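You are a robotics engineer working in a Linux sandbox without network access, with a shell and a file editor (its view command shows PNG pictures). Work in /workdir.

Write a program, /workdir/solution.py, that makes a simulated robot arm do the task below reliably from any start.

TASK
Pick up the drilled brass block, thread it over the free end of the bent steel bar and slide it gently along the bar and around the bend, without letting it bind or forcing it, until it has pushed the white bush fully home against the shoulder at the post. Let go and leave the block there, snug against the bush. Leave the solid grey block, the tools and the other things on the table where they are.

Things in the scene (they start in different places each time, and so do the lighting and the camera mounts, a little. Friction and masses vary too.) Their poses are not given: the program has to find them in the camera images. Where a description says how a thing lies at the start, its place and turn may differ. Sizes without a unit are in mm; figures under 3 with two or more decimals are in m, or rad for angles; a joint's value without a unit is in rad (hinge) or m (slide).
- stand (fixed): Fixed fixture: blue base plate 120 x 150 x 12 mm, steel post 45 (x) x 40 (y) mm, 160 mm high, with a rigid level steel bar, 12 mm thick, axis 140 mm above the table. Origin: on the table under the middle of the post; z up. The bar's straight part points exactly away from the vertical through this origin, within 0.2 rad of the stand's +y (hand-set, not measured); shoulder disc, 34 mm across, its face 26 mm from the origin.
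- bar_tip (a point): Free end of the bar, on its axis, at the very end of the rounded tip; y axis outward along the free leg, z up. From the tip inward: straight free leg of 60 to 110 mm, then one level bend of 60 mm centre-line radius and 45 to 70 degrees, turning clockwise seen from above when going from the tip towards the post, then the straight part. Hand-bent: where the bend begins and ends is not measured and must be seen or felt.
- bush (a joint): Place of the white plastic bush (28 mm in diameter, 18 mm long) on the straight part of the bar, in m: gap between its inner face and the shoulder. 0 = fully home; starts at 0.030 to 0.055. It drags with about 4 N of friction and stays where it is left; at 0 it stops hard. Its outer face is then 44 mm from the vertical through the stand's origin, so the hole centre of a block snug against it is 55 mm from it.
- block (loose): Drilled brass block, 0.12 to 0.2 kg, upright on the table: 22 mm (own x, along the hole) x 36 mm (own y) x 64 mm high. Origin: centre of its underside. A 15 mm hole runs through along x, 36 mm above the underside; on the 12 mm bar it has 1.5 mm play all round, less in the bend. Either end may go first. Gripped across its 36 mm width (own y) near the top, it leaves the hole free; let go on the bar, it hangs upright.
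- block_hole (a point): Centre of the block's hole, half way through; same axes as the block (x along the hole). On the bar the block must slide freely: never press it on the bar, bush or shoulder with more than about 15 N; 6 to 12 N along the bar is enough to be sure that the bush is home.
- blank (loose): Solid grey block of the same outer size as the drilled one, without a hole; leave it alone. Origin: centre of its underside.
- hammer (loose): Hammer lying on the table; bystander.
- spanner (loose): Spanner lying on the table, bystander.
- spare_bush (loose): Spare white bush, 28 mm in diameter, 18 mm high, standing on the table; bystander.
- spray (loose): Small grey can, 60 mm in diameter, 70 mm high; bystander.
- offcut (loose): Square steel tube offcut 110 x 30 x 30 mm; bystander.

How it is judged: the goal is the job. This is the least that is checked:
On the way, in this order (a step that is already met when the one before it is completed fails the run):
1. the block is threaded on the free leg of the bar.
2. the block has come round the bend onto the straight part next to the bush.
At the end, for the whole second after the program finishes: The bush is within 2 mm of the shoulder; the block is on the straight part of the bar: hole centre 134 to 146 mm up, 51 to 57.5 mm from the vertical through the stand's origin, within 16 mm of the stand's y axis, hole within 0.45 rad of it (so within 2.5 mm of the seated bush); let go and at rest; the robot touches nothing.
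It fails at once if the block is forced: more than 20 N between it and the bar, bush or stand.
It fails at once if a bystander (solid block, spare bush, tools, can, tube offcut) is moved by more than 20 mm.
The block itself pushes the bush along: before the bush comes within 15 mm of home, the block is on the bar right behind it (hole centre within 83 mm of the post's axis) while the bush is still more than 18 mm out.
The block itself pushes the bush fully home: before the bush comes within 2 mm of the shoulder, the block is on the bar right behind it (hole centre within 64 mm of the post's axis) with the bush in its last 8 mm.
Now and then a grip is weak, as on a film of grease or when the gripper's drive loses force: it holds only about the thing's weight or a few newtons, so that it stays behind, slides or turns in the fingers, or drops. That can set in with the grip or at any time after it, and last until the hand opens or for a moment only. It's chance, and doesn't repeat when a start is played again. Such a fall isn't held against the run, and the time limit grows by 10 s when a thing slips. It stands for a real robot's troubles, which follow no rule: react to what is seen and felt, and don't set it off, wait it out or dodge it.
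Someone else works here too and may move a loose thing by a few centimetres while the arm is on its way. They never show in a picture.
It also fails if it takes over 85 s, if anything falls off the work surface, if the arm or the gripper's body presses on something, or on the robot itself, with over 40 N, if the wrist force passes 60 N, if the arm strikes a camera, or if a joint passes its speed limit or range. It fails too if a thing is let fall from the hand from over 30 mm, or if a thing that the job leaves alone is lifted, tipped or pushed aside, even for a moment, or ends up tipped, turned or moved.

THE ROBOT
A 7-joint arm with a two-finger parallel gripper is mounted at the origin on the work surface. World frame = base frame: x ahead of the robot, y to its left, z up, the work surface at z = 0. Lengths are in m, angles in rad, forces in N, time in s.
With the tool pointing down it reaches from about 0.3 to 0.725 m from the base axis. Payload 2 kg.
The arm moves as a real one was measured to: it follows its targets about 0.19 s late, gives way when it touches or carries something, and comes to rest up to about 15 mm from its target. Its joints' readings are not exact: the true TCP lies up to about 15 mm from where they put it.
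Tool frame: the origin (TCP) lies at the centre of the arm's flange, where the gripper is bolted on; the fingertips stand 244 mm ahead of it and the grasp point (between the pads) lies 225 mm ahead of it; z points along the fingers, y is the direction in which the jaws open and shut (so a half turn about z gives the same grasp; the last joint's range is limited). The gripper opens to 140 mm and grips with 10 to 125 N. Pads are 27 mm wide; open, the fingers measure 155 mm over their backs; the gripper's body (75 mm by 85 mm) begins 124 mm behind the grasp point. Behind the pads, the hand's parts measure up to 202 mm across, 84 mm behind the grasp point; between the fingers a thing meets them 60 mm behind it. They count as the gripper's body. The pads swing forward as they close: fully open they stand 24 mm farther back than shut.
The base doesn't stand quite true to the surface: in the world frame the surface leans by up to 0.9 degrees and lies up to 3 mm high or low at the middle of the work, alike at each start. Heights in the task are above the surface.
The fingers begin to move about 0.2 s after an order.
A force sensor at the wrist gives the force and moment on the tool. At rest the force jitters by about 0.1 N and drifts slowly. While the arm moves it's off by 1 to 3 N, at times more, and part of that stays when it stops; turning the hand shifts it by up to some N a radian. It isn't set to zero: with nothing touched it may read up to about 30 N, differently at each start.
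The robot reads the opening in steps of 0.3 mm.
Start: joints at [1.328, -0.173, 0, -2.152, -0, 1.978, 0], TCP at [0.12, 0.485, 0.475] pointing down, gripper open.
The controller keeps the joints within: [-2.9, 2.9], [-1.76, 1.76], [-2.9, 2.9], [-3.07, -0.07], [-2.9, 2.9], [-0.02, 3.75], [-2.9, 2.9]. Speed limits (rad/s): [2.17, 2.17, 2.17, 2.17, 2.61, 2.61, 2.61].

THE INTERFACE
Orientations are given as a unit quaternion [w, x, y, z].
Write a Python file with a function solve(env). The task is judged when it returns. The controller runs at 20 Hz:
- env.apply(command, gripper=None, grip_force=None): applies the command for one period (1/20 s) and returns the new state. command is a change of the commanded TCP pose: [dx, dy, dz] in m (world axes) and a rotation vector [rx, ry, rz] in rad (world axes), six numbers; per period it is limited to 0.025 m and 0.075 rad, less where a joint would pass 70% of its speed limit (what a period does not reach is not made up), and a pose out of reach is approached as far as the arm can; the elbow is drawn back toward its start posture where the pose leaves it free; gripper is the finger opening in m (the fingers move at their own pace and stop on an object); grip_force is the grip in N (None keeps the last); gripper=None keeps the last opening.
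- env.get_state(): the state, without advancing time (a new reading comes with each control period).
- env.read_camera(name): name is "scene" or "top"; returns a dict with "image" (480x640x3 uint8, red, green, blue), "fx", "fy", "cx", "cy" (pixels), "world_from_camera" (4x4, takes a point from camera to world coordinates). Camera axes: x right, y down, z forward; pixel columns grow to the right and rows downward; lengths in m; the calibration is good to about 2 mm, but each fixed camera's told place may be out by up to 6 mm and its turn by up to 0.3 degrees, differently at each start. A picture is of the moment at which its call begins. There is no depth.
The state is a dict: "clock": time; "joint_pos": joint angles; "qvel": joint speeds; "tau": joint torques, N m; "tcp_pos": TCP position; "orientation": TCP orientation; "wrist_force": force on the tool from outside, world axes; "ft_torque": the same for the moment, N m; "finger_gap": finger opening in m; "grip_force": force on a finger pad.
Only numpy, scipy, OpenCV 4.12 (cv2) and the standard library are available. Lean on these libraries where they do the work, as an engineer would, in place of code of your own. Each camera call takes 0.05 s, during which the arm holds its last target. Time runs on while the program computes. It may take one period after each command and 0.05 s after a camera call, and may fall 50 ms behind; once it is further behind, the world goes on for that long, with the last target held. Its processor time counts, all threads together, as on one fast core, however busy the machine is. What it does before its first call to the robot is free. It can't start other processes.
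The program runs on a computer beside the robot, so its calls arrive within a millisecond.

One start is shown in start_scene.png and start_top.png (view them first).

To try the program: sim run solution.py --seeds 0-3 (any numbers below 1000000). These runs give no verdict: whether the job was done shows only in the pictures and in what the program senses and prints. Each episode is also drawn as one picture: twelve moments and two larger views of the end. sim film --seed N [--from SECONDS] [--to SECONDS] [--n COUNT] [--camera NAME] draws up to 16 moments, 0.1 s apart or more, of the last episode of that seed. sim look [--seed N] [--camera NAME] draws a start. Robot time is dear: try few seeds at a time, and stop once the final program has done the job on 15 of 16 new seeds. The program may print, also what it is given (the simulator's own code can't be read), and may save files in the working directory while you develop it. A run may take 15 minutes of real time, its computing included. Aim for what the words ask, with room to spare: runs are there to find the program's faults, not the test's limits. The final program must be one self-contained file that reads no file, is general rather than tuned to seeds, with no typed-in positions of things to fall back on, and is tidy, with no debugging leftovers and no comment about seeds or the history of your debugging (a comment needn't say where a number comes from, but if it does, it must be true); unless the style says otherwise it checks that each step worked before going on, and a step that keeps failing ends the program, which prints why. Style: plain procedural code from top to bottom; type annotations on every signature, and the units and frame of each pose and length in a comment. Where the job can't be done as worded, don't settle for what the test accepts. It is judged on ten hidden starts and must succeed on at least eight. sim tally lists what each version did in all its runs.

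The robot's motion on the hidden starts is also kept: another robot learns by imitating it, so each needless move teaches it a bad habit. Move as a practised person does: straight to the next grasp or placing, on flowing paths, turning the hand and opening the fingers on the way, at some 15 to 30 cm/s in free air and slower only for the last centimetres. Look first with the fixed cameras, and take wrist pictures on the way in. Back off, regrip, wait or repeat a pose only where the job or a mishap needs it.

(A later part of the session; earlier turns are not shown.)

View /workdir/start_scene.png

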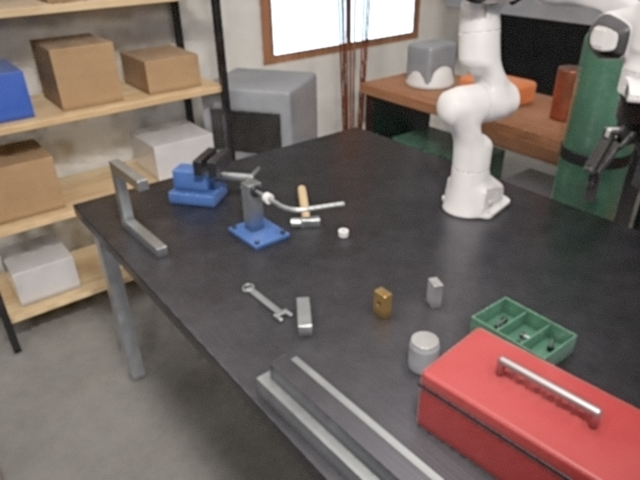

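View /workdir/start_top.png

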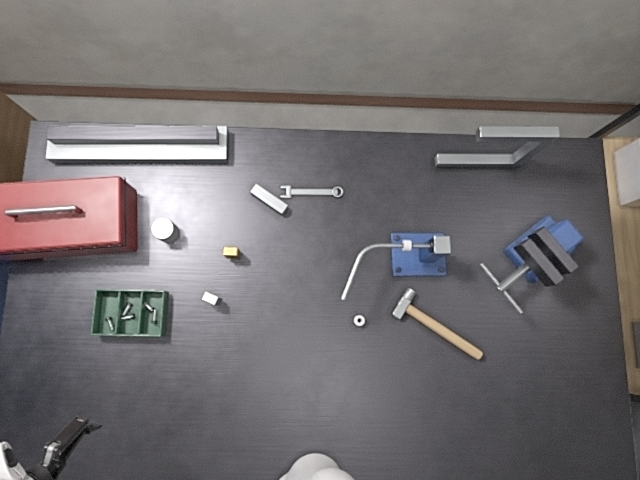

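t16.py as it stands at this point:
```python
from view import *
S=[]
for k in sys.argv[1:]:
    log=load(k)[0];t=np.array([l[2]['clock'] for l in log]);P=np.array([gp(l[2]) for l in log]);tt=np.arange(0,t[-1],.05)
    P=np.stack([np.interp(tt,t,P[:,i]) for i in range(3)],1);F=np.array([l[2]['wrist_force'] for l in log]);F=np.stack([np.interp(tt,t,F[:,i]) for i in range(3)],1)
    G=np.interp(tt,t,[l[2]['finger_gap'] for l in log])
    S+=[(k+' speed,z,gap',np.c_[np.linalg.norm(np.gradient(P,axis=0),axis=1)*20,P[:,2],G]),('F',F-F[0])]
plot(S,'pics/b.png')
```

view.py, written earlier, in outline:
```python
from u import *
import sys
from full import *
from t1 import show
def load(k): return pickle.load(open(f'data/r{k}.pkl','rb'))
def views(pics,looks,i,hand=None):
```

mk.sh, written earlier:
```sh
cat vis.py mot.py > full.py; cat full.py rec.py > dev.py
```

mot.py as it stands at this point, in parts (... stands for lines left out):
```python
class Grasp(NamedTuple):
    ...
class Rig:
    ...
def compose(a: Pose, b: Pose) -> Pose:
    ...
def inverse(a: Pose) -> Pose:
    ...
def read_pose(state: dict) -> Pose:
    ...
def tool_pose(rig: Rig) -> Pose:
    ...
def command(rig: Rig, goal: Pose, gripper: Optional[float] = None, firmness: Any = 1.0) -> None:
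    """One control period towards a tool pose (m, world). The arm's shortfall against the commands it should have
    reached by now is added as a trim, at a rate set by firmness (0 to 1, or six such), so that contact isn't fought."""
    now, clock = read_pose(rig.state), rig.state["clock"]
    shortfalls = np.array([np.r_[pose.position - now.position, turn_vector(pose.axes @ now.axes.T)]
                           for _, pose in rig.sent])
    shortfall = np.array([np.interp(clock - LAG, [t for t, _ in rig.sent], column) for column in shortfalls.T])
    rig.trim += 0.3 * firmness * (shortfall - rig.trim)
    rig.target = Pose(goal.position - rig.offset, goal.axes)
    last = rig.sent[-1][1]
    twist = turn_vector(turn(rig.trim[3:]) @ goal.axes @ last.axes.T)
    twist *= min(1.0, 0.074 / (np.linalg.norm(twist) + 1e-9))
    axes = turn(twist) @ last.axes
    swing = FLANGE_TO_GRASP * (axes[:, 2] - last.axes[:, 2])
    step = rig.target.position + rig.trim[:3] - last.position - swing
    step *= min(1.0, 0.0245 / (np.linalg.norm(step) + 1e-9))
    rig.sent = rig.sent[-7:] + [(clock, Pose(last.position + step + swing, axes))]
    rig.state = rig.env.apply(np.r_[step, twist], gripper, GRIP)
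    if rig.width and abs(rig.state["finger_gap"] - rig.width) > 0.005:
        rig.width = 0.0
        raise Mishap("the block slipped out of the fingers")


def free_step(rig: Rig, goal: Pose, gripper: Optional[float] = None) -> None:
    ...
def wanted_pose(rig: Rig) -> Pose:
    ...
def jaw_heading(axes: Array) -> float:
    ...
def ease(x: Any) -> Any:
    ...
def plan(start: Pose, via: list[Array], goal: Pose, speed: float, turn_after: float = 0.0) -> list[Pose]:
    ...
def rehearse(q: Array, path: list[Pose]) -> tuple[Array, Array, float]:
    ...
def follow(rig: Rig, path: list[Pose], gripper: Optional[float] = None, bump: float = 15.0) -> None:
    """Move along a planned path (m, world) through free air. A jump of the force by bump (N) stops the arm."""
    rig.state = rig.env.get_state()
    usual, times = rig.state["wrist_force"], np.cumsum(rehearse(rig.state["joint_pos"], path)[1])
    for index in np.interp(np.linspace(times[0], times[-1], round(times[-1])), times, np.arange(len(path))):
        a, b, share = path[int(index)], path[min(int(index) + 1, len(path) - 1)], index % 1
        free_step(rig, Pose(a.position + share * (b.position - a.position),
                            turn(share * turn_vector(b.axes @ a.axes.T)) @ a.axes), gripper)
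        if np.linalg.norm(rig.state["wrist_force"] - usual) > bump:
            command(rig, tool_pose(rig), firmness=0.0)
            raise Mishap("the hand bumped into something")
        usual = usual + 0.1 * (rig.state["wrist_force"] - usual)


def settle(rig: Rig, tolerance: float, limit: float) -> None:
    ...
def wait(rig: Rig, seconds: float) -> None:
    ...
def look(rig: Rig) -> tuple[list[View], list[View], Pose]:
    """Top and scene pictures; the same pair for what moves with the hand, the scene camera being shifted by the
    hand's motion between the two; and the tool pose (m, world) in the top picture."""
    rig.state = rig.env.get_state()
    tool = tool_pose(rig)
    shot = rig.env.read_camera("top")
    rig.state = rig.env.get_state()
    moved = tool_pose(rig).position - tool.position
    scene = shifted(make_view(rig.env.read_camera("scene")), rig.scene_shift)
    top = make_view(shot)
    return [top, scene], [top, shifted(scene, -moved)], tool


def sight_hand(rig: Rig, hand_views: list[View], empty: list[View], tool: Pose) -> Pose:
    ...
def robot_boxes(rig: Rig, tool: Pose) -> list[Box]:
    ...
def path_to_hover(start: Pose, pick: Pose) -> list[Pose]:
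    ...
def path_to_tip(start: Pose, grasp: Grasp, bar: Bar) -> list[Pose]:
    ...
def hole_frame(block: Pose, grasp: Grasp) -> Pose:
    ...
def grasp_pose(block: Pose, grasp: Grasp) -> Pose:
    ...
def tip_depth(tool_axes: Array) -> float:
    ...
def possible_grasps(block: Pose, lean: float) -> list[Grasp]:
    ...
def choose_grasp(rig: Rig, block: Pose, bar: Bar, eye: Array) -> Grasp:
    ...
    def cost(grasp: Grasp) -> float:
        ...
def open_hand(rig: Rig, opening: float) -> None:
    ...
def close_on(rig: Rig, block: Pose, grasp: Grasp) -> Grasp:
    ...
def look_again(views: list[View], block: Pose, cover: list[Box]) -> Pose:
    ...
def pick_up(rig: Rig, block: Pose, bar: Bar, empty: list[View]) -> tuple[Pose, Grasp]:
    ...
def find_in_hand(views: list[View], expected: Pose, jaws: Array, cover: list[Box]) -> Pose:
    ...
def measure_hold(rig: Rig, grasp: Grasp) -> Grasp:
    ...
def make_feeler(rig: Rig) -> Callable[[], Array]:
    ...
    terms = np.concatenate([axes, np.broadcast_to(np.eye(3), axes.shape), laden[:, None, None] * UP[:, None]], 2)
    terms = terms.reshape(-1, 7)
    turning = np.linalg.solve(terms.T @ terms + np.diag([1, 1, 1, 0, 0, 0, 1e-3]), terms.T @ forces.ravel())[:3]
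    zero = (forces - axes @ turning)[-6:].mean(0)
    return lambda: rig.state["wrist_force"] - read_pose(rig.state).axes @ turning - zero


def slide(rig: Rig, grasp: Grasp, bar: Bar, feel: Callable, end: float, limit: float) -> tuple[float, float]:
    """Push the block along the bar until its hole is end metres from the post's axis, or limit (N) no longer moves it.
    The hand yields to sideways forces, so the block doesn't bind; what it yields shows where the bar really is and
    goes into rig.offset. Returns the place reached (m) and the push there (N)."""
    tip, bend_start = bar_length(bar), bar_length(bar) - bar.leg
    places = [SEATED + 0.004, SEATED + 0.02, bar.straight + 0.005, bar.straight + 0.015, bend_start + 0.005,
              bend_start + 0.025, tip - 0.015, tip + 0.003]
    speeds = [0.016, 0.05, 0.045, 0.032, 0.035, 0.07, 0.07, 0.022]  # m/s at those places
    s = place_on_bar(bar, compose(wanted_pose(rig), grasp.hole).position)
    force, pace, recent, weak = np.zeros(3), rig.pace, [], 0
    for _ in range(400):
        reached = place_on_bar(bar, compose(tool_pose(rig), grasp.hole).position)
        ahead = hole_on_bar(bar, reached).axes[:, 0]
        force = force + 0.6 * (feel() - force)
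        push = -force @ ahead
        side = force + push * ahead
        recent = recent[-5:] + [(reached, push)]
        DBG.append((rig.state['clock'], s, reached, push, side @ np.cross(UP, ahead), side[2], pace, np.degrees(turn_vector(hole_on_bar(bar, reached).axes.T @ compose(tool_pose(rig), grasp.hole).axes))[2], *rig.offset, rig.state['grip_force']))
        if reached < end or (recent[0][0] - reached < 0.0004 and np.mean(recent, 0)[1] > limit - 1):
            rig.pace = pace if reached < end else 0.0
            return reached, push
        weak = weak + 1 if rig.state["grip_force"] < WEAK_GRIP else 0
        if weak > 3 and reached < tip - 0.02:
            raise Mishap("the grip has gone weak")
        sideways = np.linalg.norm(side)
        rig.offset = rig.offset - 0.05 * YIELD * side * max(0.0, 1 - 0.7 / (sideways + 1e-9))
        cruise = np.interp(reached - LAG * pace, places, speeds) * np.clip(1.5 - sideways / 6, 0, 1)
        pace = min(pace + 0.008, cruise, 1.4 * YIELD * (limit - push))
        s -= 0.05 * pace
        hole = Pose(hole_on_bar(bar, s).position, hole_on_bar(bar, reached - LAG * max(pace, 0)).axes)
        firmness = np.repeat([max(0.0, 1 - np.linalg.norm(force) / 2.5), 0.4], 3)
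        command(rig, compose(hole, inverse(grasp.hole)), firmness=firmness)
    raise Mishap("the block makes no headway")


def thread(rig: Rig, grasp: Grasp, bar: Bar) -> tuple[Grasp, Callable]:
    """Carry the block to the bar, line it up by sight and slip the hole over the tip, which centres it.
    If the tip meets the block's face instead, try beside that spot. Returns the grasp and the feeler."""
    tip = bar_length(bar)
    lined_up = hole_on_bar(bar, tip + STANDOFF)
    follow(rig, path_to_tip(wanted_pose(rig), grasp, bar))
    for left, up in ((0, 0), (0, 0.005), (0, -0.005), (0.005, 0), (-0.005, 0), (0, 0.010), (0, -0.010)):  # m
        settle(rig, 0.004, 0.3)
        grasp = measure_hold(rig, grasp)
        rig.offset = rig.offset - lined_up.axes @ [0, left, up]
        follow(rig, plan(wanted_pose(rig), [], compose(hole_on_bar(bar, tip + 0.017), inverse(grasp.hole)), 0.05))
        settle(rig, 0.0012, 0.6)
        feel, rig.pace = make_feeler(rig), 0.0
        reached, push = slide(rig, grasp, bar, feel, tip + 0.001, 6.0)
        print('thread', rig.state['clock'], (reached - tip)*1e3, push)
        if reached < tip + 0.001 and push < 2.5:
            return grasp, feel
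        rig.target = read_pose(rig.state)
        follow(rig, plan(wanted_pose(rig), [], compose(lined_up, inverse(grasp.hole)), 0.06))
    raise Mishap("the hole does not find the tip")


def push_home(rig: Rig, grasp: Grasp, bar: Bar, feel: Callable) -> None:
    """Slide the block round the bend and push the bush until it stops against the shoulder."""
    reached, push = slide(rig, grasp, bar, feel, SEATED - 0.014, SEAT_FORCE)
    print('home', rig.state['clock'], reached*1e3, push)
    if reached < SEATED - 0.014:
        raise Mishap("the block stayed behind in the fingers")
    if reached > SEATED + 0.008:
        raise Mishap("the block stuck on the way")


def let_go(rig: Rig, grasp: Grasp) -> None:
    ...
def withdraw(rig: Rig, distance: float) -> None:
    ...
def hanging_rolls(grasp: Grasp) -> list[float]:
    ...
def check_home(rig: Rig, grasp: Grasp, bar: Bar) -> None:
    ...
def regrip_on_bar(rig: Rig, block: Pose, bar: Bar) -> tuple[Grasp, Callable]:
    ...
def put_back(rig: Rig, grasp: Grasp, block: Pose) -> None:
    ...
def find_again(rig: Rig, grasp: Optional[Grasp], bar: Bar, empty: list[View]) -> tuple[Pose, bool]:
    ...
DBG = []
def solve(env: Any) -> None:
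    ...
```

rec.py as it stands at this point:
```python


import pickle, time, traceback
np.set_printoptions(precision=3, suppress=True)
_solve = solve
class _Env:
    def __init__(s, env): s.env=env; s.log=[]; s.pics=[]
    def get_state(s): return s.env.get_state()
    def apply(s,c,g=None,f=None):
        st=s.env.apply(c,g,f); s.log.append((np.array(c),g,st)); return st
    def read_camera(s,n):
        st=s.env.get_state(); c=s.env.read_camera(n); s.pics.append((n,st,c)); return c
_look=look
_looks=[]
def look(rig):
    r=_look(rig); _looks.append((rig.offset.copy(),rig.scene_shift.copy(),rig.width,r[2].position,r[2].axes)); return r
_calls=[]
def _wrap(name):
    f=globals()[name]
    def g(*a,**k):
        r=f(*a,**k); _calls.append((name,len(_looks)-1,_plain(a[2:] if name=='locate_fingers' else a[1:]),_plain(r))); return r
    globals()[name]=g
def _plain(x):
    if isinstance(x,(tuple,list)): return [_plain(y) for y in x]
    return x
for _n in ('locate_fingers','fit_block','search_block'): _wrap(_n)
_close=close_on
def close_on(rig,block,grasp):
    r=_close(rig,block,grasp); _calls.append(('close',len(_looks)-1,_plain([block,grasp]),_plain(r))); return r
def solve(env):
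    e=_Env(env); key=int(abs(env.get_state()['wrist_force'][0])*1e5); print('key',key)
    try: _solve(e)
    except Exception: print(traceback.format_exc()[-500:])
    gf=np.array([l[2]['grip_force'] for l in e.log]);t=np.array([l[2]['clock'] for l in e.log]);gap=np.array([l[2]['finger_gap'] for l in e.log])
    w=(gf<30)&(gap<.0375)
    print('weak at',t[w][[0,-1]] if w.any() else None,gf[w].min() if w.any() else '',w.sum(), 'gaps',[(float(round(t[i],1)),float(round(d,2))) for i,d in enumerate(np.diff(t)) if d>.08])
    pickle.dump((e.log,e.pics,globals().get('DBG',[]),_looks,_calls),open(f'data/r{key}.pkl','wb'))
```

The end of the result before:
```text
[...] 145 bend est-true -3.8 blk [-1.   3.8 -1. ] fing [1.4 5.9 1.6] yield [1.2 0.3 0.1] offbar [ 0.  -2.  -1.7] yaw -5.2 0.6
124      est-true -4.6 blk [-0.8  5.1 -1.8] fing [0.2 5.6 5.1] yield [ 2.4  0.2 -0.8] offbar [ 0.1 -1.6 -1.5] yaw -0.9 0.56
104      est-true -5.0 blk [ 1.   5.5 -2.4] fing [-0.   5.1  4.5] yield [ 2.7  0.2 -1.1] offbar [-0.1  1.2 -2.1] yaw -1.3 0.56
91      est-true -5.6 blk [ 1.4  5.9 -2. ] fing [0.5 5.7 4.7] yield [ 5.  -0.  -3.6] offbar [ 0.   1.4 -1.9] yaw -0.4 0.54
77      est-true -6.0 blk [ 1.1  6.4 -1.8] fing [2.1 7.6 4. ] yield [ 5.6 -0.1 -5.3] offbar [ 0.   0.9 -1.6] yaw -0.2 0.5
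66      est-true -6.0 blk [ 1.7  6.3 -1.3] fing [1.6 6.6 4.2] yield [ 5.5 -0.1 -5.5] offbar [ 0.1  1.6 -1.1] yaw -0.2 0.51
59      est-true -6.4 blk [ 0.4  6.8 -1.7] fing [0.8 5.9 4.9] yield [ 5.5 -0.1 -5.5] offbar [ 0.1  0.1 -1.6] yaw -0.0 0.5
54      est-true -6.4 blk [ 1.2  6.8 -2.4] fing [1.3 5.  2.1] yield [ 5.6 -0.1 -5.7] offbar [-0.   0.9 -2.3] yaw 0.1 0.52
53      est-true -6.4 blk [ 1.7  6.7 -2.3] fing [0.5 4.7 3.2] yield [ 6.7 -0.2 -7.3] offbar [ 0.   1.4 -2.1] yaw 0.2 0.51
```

```bash
cd /workdir; sed -i 's/precision=1/precision=3/' u.py; python3 - <<'E'
s=open('mot.py').read()
s=s.replace('''    rig.state = rig.env.get_state()
    usual, times''','''    usual, times''')
s=s.replace('''    now, clock = read_pose(rig.state), rig.state["clock"]
''','''    rig.state = rig.env.get_state()
    now, clock = read_pose(rig.state), rig.state["clock"]
''')
i=s.index("def slide(");j=s.index("def thread(")
s=s[:i]+'''def glance(rig: Rig, grasp: Grasp) -> float:
    """How far (m) ahead of its reckoned place on the bar the top camera sees the held block; 0 if it is hidden."""
    tool = tool_pose(rig)
    hole, cover = compose(tool, grasp.hole), robot_boxes(rig, tool)
    view = make_view(rig.env.read_camera("top"))
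    points, outward = block_edges(view, compose(hole, grasp.block), cover)
    if len(points) < 15:
        return 0.0
    shifts = grid_shifts(np.array([0.0081, 0.0061, 0.0]), 0.0005)
    scores = edge_scores(view, points, outward, shifts @ hole.axes.T, face_outline) / len(points)
    print('  glance', len(points), round(float(scores.max()),2), shifts[scores.argmax()]*1e3)
    return float(shifts[scores.argmax(), 0]) if scores.max() > 0.62 else 0.0


def slide(rig: Rig, grasp: Grasp, bar: Bar, feel: Callable, end: float, limit: float) -> tuple[float, float]:
    """Push the block along the bar until its hole is end metres from the post's axis, or limit (N) no longer moves it.
    The hand yields to sideways forces and turns with the bar, so that the block doesn't bind. The joint readings
    drift as the hand turns, so in the bend the block is followed by sight. Returns the place reached (m) and
    the push there (N)."""
    tip, bend = bar_length(bar), (bar.straight, bar_length(bar) - bar.leg)
    places = [SEATED + 0.004, SEATED + 0.02, bend[0] - 0.005, bend[0] + 0.005, bend[1] + 0.005, bend[1] + 0.025,
              tip - 0.015, tip + 0.003]
    speeds = [0.016, 0.05, 0.05, 0.032, 0.035, 0.07, 0.07, 0.022]  # m/s at those places
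    s = place_on_bar(bar, compose(wanted_pose(rig), grasp.hole).position)  # where the hole is sent, m
    force, recent, weak, sighted = np.zeros(3), [], 0, np.inf
    for _ in range(400):
        reached = place_on_bar(bar, compose(tool_pose(rig), grasp.hole).position)
        ahead = hole_on_bar(bar, reached).axes[:, 0]
        force = force + 0.6 * (feel() - force)
        push = -force @ ahead
        side = force + push * ahead
        sideways = np.linalg.norm(side)
        recent = recent[-5:] + [(rig.state["clock"], read_pose(rig.state).position, push)]
        speed = (recent[-1][1] - recent[0][1]) @ ahead / max(recent[-1][0] - recent[0][0], 0.05)
        DBG.append((rig.state['clock'], s, reached, push, side @ np.cross(UP, ahead), side[2], rig.pace, np.degrees(turn_vector(hole_on_bar(bar, reached).axes.T @ compose(tool_pose(rig), grasp.hole).axes))[2], *rig.offset, rig.state['grip_force']))
        if reached < end or (len(recent) == 6 and speed < 0.0016 and np.mean([r[2] for r in recent]) > limit - 1):
            return reached, push
        weak = weak + 1 if rig.state["grip_force"] < WEAK_GRIP else 0
        if weak > 3 and reached < tip - 0.02:
            raise Mishap("the grip has gone weak")

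        period = 0.05
        if bend[0] - 0.01 < reached < min(bend[1], sighted - 0.016):
            lead = np.clip(0.8 * glance(rig, grasp), -0.004, 0.004)
            rig.offset, s, reached = rig.offset + lead * ahead, s - lead, reached - lead
            sighted, period = reached, 0.1

        rig.offset = rig.offset - period * YIELD * side * max(0.0, 1 - 0.7 / (sideways + 1e-9))
        cruise = np.interp(reached - LAG * rig.pace, places, speeds) * np.clip(1.5 - sideways / 6, 0, 1)
        rig.pace = min(rig.pace + 0.008, cruise, 1.4 * YIELD * (limit - push))
        s -= period * rig.pace
        soon = reached - (LAG + period - 0.07) * np.clip(speed, 0, max(rig.pace, 0))
        hole = Pose(hole_on_bar(bar, s).position, hole_on_bar(bar, soon).axes)
        firmness = np.repeat([max(0.0, 1 - np.linalg.norm(force) / 2.5), 0.4], 3)
        command(rig, compose(hole, inverse(grasp.hole)), firmness=firmness)
    raise Mishap("the block makes no headway")


'''+s[j:]
s=s.replace("tip + 0.017), inverse(grasp.hole)), 0.05))\n        settle(rig, 0.0012, 0.6)","tip + 0.019), inverse(grasp.hole)), 0.05))\n        settle(rig, 0.0025, 0.4)")
s=s.replace("SEATED - 0.014","SEATED - 0.012")
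open('mot.py','w').write(s)
E
sh mk.sh; sim run dev.py --seeds 11,14,15,16,17,18 | grep -v drawn
```

```text
seed 11: ran (18.32 s, 0.27 s of it while the program computed)
  peaks (forces smoothed over 0.04 s; joint_speed as a share of its limit): {'wrist_N': 8.63, 'joint_speed': 0.51}
  printed:
    key 1092021
    [ 0.537 -0.283  1.384  0.157  0.84   0.062] [0.543 0.342 0.034] [-0.87   1.981  0.   ]
    hover [-15.315   2.229  -2.375] [0.542 0.341 0.034] [-0.798 -0.397 -0.015]
    inhand 0.8221886234898721 0.7897281646728516
    held [ 2.116 -0.944  2.376] [ 0.054  0.321 -0.13 ]
    thread 8.8667 0.2687428745928311 0.09461812855628235
      glance 17 0.91 [-2.  1. -0.]
      glance 19 0.9 [-1.5  3.  -0. ]
      glance 20 0.9 [ 0.   2.5 -0. ]
      glance 30 0.88 [-2.5 -0.5 -0. ]
    home 15.6167 53.400000000000006 8.786029459661737
    gap 1.0000000000000009 0.795594441522028 0.13825286838577833
    Done: the bush is home and the block hangs against it.
    weak at None  0 gaps [(2.6, 0.15), (7.3, 0.15), (10.2, 0.1), (10.7, 0.1), (11.1, 0.1), (11.7, 0.1)]
seed 14: ran (24.16 s, 0.26 s of it while the program computed)
  peaks (forces smoothed over 0.04 s; joint_speed as a share of its limit): {'wrist_N': 10.71, 'joint_speed': 0.41}
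  printed:
    key 902439
    [ 0.62  -0.316  1.676  0.146  1.091  0.097] [0.561 0.18  0.037] [-3.564 -2.175  0.   ]
    hover [-9.457  7.019  2.278] [0.561 0.18  0.037] [-0.066 -0.009  0.006]
    inhand 0.6612594376749067 0.6178424382791287
    held [ 1.873 -1.468 -2.671] [ 0.028  0.178 -0.004]
    thread 8.5083 0.9339189491285316 0.39666739004324797
      glance 15 0.94 [-1.  2. -0.]
    home 15.8583 52.00000000000001 8.569391171623584
    gap 4.800000000000006 0.6692291147568646 0.1380874285577759
    At 17.2 s the block hangs 5 mm short of home.
    found [ 0.611 -0.257  0.134] [0.003 0.036 0.999] True
    home 21.4583 58.800000000000004 8.344400042267255
    gap 2.0000000000000018 0.7077818031770637 0.13704897580865621
    Done: the bush is home and the block hangs against it.
    weak at None  0 gaps [(3.0, 0.15), (7.0, 0.15), (10.4, 0.1), (11.0, 0.1), (11.5, 0.1), (11.9, 0.1), (12.4, 0.1), (17.2, 0.15), (17.6, 0.15)]
seed 15: ran (18.27 s, 0.27 s of it while the program computed)
  peaks (forces smoothed over 0.04 s; joint_speed as a share of its limit): {'wrist_N': 8.99, 'joint_speed': 0.51}
  printed:
    key 317713
    [ 0.642 -0.298  1.54   0.128  0.946  0.095] [0.609 0.235 0.036] [-0.758 -3.257  0.   ]
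    hover [-7.955  1.296  2.876] [0.609 0.235 0.036] [-0.037  0.11   0.   ]
    inhand 0.74216864026826 0.5887855378175393
    held [ 1.85   2.11  -2.207] [-0.041  0.423  0.087]
    thread 8.6167 0.3494578830357531 0.5506984318212789
      glance 15 0.93 [-2.   1.5 -0. ]
      glance 15 0.76 [-1. -2. -0.]
      glance 17 0.91 [-2.5 -2.  -0. ]
      glance 18 0.93 [-2. -3. -0.]
    home 15.5667 51.2 8.563209666013496
    gap -3.599999999999999 0.7542373255679482 0.13605078750125105
    Done: the bush is home and the block hangs against it.
    weak at None  0 gaps [(3.1, 0.15), (7.1, 0.15), (10.4, 0.1), (10.9, 0.1), (11.4, 0.1), (11.9, 0.1), (12.4, 0.1)]
seed 16: ran (24.2 s, 0.55 s of it while the program computed)
  peaks (forces smoothed over 0.04 s; joint_speed as a share of its limit): {'wrist_N': 8.85, 'joint_speed': 0.71}; upsets: ['block was moved 20 mm at 2.3 s']
  printed:
    key 802009
    [ 0.634 -0.263  1.601  0.128  1.163  0.103] [0.604 0.166 0.036] [-3.283 -7.997  0.   ]
    hover [-10.355   0.72   -0.264] [0.624 0.163 0.036] [19.991 -3.192  0.009]
    At 3.5 s the hand bumped into something.
    found [0.623 0.163 0.036] [0. 0. 1.] False
    hover [-8.943 -1.053 -0.709] [0.614 0.166 0.036] [-9.404  2.759 -0.099]
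    hover [-10.508  -7.102  -4.33 ] [0.615 0.167 0.036] [ 0.582  1.318 -0.021]
    inhand 0.6688995092198 0.6405315399169922
    held [ 0.707  2.64  -2.192] [-0.086 -0.743  0.068]
    thread 14.25 0.3644281207483835 0.07797031803289378
      glance 20 0.86 [-2.5 -5.  -0. ]
    home 21.5 50.6 8.514603582774459
    gap 0.20000000000000573 0.7557644679628569 0.13718674258070399
    Done: the bush is home and the block hangs against it.
    weak at None  0 gaps [(3.2, 0.2), (4.2, 0.37), (6.4, 0.15), (8.3, 0.15), (12.4, 0.15), (16.2, 0.1), (16.7, 0.1), (17.2, 0.1), (17.7, 0.1), (18.2, 0.1)]
seed 17: ran (18.91 s, 0.26 s of it while the program computed)
  peaks (forces smoothed over 0.04 s; joint_speed as a share of its limit): {'wrist_N': 8.57, 'joint_speed': 0.57}
  printed:
    key 1828549
    [ 0.562 -0.269  1.436  0.138  1.054  0.082] [0.654 0.188 0.033] [-3.909  2.238  0.   ]
    hover [-13.777  10.924  -3.825] [0.654 0.188 0.033] [-0.049  0.111 -0.014]
    inhand 0.7022170384724935 0.6285844732213903
    held [ 0.475 -3.705  0.314] [-0.007 -0.013  0.072]
    thread 8.9083 0.7362742594552718 0.6746460527094669
      glance 15 0.78 [-2.5 -2.5 -0. ]
    home 16.2083 50.4 8.511457069402633
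    gap 1.4000000000000055 0.7692457086899701 0.13803843684209552
    Done: the bush is home and the block hangs against it.
    weak at None  0 gaps [(3.4, 0.15), (7.3, 0.15), (10.5, 0.1), (11.1, 0.1), (11.5, 0.1), (12.0, 0.1), (12.5, 0.1)]
seed 18: ran (21.35 s, 0.3 s of it while the program computed)
  peaks (forces smoothed over 0.04 s; joint_speed as a share of its limit): {'wrist_N': 9.19, 'joint_speed': 0.55}; upsets: ['block was moved 35 mm at 1.4 s']
  printed:
    key 778724
    [ 0.6   -0.301  1.717  0.146  1.047  0.09 ] [0.38  0.341 0.036] [-1.284 -4.535  0.   ]
    hover [-6.953  1.449 -0.957] [0.41  0.357 0.036] [30.071 16.21  -0.042]
    inhand 0.7205803366268382 0.5876131812008945
    held [ 1.279  2.548 -3.043] [-0.055  0.001 -0.146]
    thread 8.85 0.796679285319235 -0.27976969425626813
    At 9.3 s the grip has gone weak.
    found [ 0.487 -0.088  0.134] [ 0.008 -0.014  1.   ] True
      glance 17 0.91 [-1.5 -0.5 -0. ]
      glance 15 0.92 [-0.5 -3.  -0. ]
    home 18.65 53.6 8.613799883801883
    gap -0.7999999999999952 0.7907286494611258 0.13750558486091374
    Done: the bush is home and the block hangs against it.
    weak at [4.4  9.75] 25.511633371934295 106 gaps [(2.0, 0.2), (7.3, 0.15), (10.2, 0.15), (13.2, 0.1), (13.7, 0.1), (14.2, 0.1), (14.7, 0.1), (15.1, 0.1)]
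6 run
```

```bash
cd /workdir; python3 view.py 902439 802009 317713; python3 t16.py 902439 802009; sim film --seed 16 --from 3 --to 6 --n 12 --camera scene
```

View /workdir/pics/a.png

View /workdir/pics/b.png

```text
picture: /workdir/pics/part_1_16.png
```

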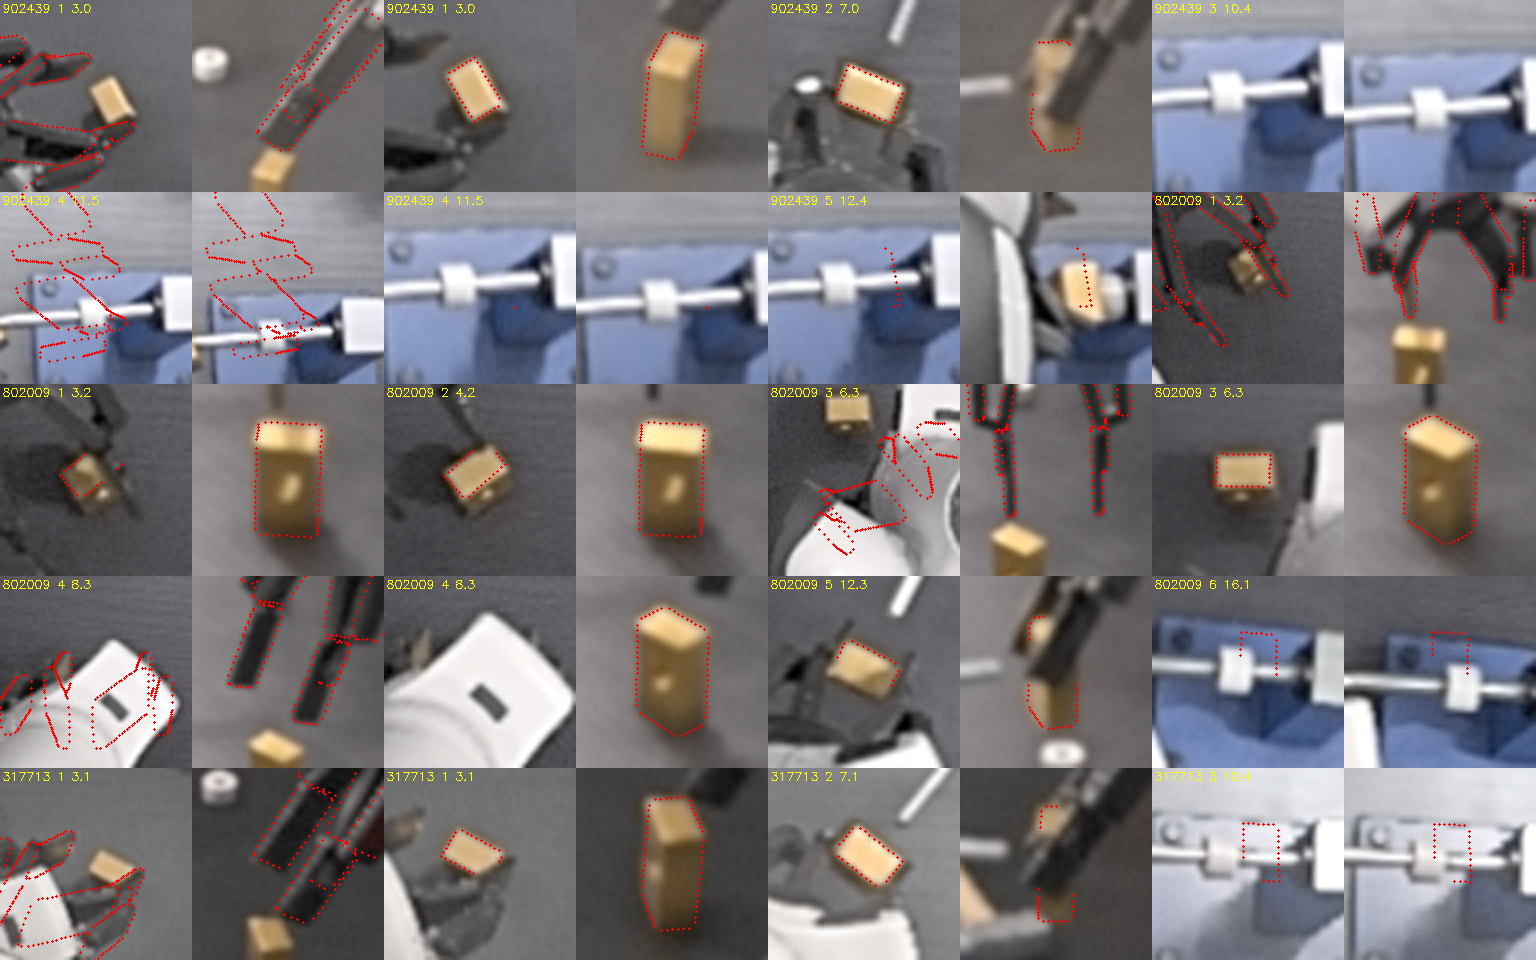

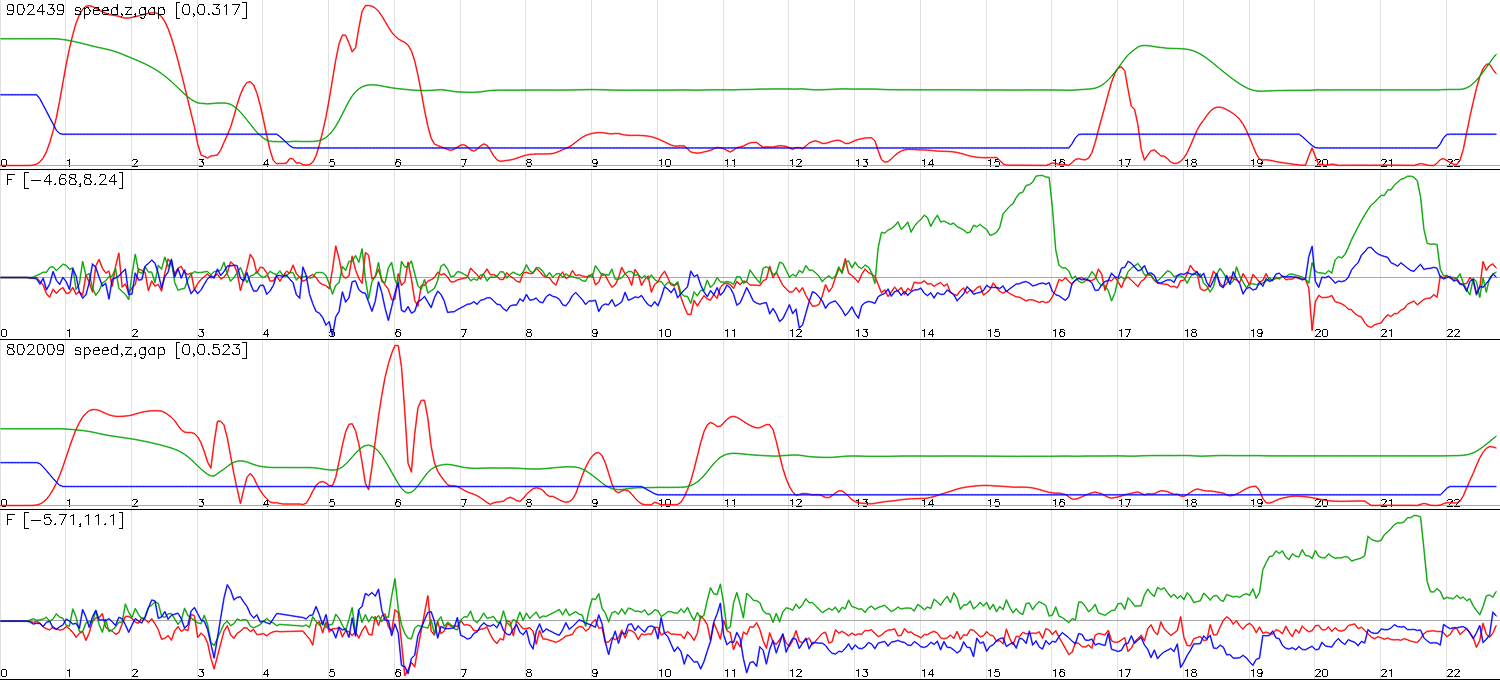

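```bash
cd /workdir; python3 - <<'E'
s=open('rec.py').read()
s=s.replace("st=s.env.get_state(); c=s.env.read_camera(n); s.pics.append((n,st,c)); return c","st=s.env.get_state(); c=s.env.read_camera(n)\n        if _in: s.pics.append((n,st,c))\n        return c")
s=s.replace("    r=_look(rig);","    _in.append(1); r=_look(rig); _in.clear();").replace("_looks=[]","_looks=[];_in=[]")
open('rec.py','w').write(s)
E
cat > t18.py <<'E'
from view import *
log,pics,dbg,looks,calls=load(sys.argv[1]);P=read_pose(pics[0][1]);p=pics[0][1]['tcp_pos'].copy();R=P.axes
for i,(c,g,s) in enumerate(log):
    p=p+c[:3];R=turn(c[3:])@R
    if i%2==0 and float(sys.argv[2])<s['clock']<float(sys.argv[3]): print(round(s['clock'],2),p+.225*R[:,2],gp(s),s['joint_pos'].round(2),np.abs(s['qvel']).argmax()+1,np.abs(s['qvel']).max().round(2),np.degrees(jaw_heading(R)).round(),np.degrees(jaw_heading(read_pose(s).axes)).round())
E
python3 t18.py 802009 1.5 8.5
```

View /workdir/pics/part_1_16.png

```text
1.53 [0.307 0.363 0.228] [0.262 0.395 0.233] [ 1.16 -0.15 -0.16 -2.15 -0.04  1.91 -0.15] 1 0.34 65.0 67.0
1.63 [0.332 0.348 0.224] [0.286 0.377 0.229] [ 1.13 -0.14 -0.19 -2.14 -0.05  1.9  -0.18] 1 0.34 64.0 66.0
1.73 [0.358 0.332 0.221] [0.31  0.36  0.226] [ 1.09 -0.11 -0.21 -2.12 -0.05  1.89 -0.21] 1 0.34 62.0 64.0
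1.83 [0.383 0.316 0.217] [0.334 0.344 0.223] [ 1.06 -0.08 -0.23 -2.1  -0.06  1.88 -0.24] 1 0.35 61.0 63.0
1.93 [0.409 0.301 0.212] [0.359 0.329 0.22 ] [ 1.02 -0.05 -0.25 -2.06 -0.06  1.86 -0.27] 2 0.41 59.0 61.0
2.03 [0.435 0.285 0.207] [0.383 0.313 0.216] [ 0.99 -0.   -0.27 -2.02 -0.06  1.84 -0.3 ] 2 0.49 58.0 60.0
2.13 [0.46  0.269 0.201] [0.408 0.296 0.212] [ 0.95  0.05 -0.28 -1.97 -0.06  1.83 -0.33] 4 0.57 56.0 58.0
2.23 [0.486 0.254 0.195] [0.434 0.28  0.208] [ 0.91  0.11 -0.3  -1.9  -0.06  1.8  -0.36] 4 0.67 55.0 57.0
2.33 [0.512 0.239 0.188] [0.459 0.262 0.203] [ 0.87  0.18 -0.31 -1.83 -0.06  1.77 -0.39] 4 0.78 53.0 55.0
2.43 [0.537 0.224 0.179] [0.484 0.245 0.198] [ 0.83  0.25 -0.31 -1.75 -0.06  1.73 -0.41] 4 0.91 52.0 54.0
2.53 [0.56 0.21 0.17] [0.509 0.228 0.192] [ 0.78  0.34 -0.31 -1.65 -0.06  1.69 -0.43] 4 1.07 50.0 53.0
2.63 [0.58  0.199 0.159] [0.532 0.212 0.185] [ 0.73  0.43 -0.31 -1.53 -0.05  1.63 -0.45] 4 1.23 49.0 51.0
2.73 [0.596 0.191 0.147] [0.553 0.198 0.176] [ 0.68  0.54 -0.31 -1.41 -0.04  1.57 -0.47] 4 1.29 48.0 50.0
2.83 [0.608 0.186 0.136] [0.567 0.184 0.162] [ 0.64  0.64 -0.31 -1.28 -0.03  1.5  -0.49] 4 1.24 47.0 48.0
2.93 [0.616 0.185 0.127] [0.575 0.172 0.143] [ 0.6   0.75 -0.31 -1.16 -0.01  1.44 -0.5 ] 4 1.18 47.0 47.0
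3.03 [0.622 0.188 0.125] [0.58  0.163 0.123] [ 0.56  0.85 -0.31 -1.04 -0.01  1.38 -0.5 ] 4 1.15 46.0 46.0
3.13 [0.629 0.193 0.13 ] [0.584 0.16  0.104] [ 0.53  0.95 -0.29 -0.93 -0.    1.33 -0.5 ] 4 1.14 47.0 45.0
3.23 [0.635 0.198 0.139] [0.591 0.162 0.094] [ 0.51  1.03 -0.28 -0.81  0.    1.28 -0.5 ] 4 1.18 47.0 45.0
3.48 [0.652 0.207 0.142] [0.634 0.191 0.133] [ 0.5   1.06 -0.27 -0.62  0.    1.27 -0.5 ] 4 0.27 48.0 47.0
3.58 [0.644 0.202 0.136] [0.638 0.195 0.144] [ 0.5   1.05 -0.27 -0.6   0.    1.27 -0.5 ] 4 0.13 47.0 47.0
3.68 [0.634 0.195 0.128] [0.639 0.197 0.146] [ 0.5   1.05 -0.27 -0.6   0.    1.27 -0.5 ] 4 0.09 47.0 47.0
3.78 [0.639 0.196 0.124] [0.634 0.194 0.139] [ 0.5   1.05 -0.27 -0.62  0.    1.27 -0.5 ] 4 0.31 47.0 47.0
3.88 [0.638 0.195 0.122] [0.629 0.191 0.132] [ 0.5   1.05 -0.27 -0.65  0.    1.27 -0.5 ] 4 0.11 47.0 47.0
3.98 [0.638 0.193 0.121] [0.626 0.19  0.127] [ 0.5   1.05 -0.26 -0.65  0.    1.27 -0.5 ] 4 0.09 47.0 47.0
4.08 [0.641 0.193 0.121] [0.625 0.19  0.125] [ 0.5   1.05 -0.26 -0.66 -0.    1.28 -0.5 ] 5 0.05 47.0 47.0
4.18 [0.642 0.192 0.121] [0.625 0.189 0.124] [ 0.49  1.05 -0.25 -0.66 -0.01  1.28 -0.5 ] 5 0.06 47.0 47.0
4.6 [0.643 0.192 0.121] [0.627 0.187 0.124] [ 0.49  1.05 -0.24 -0.66 -0.02  1.28 -0.49] 5 0.0 47.0 47.0
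4.7 [0.645 0.191 0.121] [0.628 0.187 0.124] [ 0.49  1.05 -0.24 -0.66 -0.02  1.28 -0.49] 6 0.07 47.0 47.0
4.8 [0.645 0.191 0.121] [0.632 0.188 0.122] [ 0.49  1.05 -0.24 -0.67 -0.03  1.3  -0.49] 6 0.29 47.0 47.0
4.9 [0.643 0.189 0.122] [0.639 0.189 0.119] [ 0.49  1.03 -0.23 -0.7  -0.03  1.34 -0.49] 4 0.54 47.0 47.0
5.0 [0.639 0.187 0.124] [0.646 0.189 0.116] [ 0.49  0.99 -0.23 -0.77 -0.03  1.41 -0.49] 4 0.89 47.0 47.0
5.1 [0.634 0.185 0.127] [0.652 0.188 0.117] [ 0.49  0.93 -0.22 -0.87 -0.03  1.48 -0.49] 4 1.07 47.0 47.0
5.2 [0.626 0.182 0.128] [0.663 0.189 0.126] [ 0.49  0.86 -0.22 -0.98 -0.03  1.58 -0.49] 4 1.05 47.0 47.0
5.3 [0.615 0.178 0.123] [0.676 0.192 0.146] [ 0.48  0.77 -0.21 -1.08 -0.03  1.68 -0.49] 4 1.05 47.0 47.0
5.4 [0.601 0.172 0.112] [0.685 0.195 0.171] [ 0.47  0.67 -0.2  -1.19 -0.03  1.77 -0.49] 4 1.1 47.0 47.0
5.5 [0.586 0.166 0.095] [0.69  0.196 0.19 ] [ 0.46  0.57 -0.19 -1.31 -0.01  1.87 -0.51] 4 1.2 47.0 47.0
5.6 [0.571 0.159 0.076] [0.69  0.194 0.197] [ 0.44  0.49 -0.17 -1.43  0.02  1.97 -0.54] 4 1.31 47.0 47.0
5.7 [0.558 0.153 0.058] [0.684 0.188 0.188] [ 0.41  0.42 -0.16 -1.57  0.05  2.09 -0.58] 4 1.41 47.0 47.0
5.8 [0.546 0.148 0.046] [0.672 0.178 0.163] [ 0.38  0.37 -0.15 -1.71  0.11  2.21 -0.64] 4 1.49 47.0 47.0
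5.9 [0.54  0.146 0.043] [0.652 0.168 0.128] [ 0.34  0.34 -0.13 -1.86  0.18  2.33 -0.72] 4 1.53 48.0 47.0
6.0 [0.541 0.147 0.05 ] [0.621 0.158 0.09 ] [ 0.3   0.31 -0.11 -2.02  0.27  2.44 -0.82] 4 1.55 48.0 47.0
6.1 [0.552 0.149 0.068] [0.583 0.149 0.056] [ 0.26  0.27 -0.08 -2.17  0.39  2.54 -0.95] 4 1.43 48.0 48.0
6.2 [0.575 0.155 0.092] [0.557 0.143 0.041] [ 0.22  0.24 -0.05 -2.29  0.51  2.62 -1.07] 7 1.21 49.0 48.0
6.3 [0.598 0.16  0.115] [0.556 0.142 0.052] [ 0.2   0.19 -0.02 -2.34  0.62  2.66 -1.18] 5 0.83 49.0 48.0
6.5 [0.618 0.165 0.127] [0.588 0.154 0.108] [ 0.18  0.11 -0.   -2.32  0.71  2.68 -1.26] 2 0.27 48.0 49.0
6.6 [0.632 0.166 0.129] [0.598 0.158 0.125] [ 0.18  0.09  0.   -2.31  0.72  2.68 -1.27] 4 0.13 48.0 49.0
6.7 [0.639 0.167 0.125] [0.606 0.16  0.132] [ 0.18  0.1   0.01 -2.3   0.72  2.68 -1.27] 4 0.16 46.0 49.0
6.8 [0.642 0.167 0.122] [0.614 0.161 0.134] [ 0.18  0.11  0.01 -2.28  0.72  2.69 -1.25] 7 0.37 44.0 48.0
6.9 [0.646 0.167 0.12 ] [0.619 0.16  0.131] [ 0.18  0.13  0.01 -2.26  0.68  2.7  -1.19] 7 0.88 41.0 46.0
7.0 [0.647 0.168 0.119] [0.623 0.16  0.127] [ 0.19  0.15  0.   -2.25  0.6   2.7  -1.08] 7 1.25 38.0 44.0
7.1 [0.648 0.169 0.119] [0.626 0.162 0.123] [ 0.22  0.16 -0.01 -2.23  0.51  2.71 -0.95] 7 1.38 35.0 41.0
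7.2 [0.647 0.169 0.12 ] [0.629 0.164 0.121] [ 0.25  0.17 -0.03 -2.22  0.43  2.71 -0.81] 7 1.35 31.0 38.0
7.3 [0.646 0.168 0.121] [0.631 0.167 0.122] [ 0.28  0.18 -0.05 -2.2   0.35  2.71 -0.68] 7 1.25 28.0 35.0
7.4 [0.644 0.168 0.121] [0.632 0.168 0.122] [ 0.31  0.18 -0.07 -2.2   0.29  2.71 -0.56] 7 1.13 25.0 32.0
7.5 [0.642 0.167 0.121] [0.632 0.167 0.123] [ 0.33  0.18 -0.09 -2.2   0.24  2.71 -0.45] 7 1.03 21.0 29.0
7.6 [0.639 0.167 0.122] [0.632 0.166 0.122] [ 0.35  0.18 -0.11 -2.2   0.19  2.71 -0.35] 7 0.98 18.0 25.0
7.7 [0.637 0.167 0.122] [0.633 0.165 0.122] [ 0.37  0.18 -0.12 -2.2   0.15  2.71 -0.25] 7 1.01 14.0 22.0
7.8 [0.633 0.167 0.123] [0.635 0.164 0.122] [ 0.39  0.18 -0.14 -2.21  0.1   2.74 -0.15] 7 1.11 11.0 18.0
7.9 [0.629 0.168 0.123] [0.636 0.164 0.121] [ 0.41  0.18 -0.15 -2.24  0.04  2.8  -0.03] 7 1.3 8.0 15.0
8.0 [0.625 0.169 0.124] [0.635 0.164 0.12 ] [ 0.44  0.17 -0.18 -2.28 -0.05  2.85  0.11] 7 1.46 6.0 11.0
8.1 [0.622 0.17  0.126] [0.63  0.165 0.119] [ 0.47  0.15 -0.21 -2.32 -0.15  2.9   0.26] 7 1.44 4.0 9.0
8.2 [0.621 0.17  0.127] [0.624 0.167 0.119] [ 0.5   0.14 -0.24 -2.35 -0.25  2.94  0.39] 7 1.14 3.0 6.0
8.3 [0.621 0.17  0.128] [0.62  0.167 0.121] [ 0.52  0.12 -0.26 -2.38 -0.32  2.95  0.48] 7 0.68 3.0 5.0
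```

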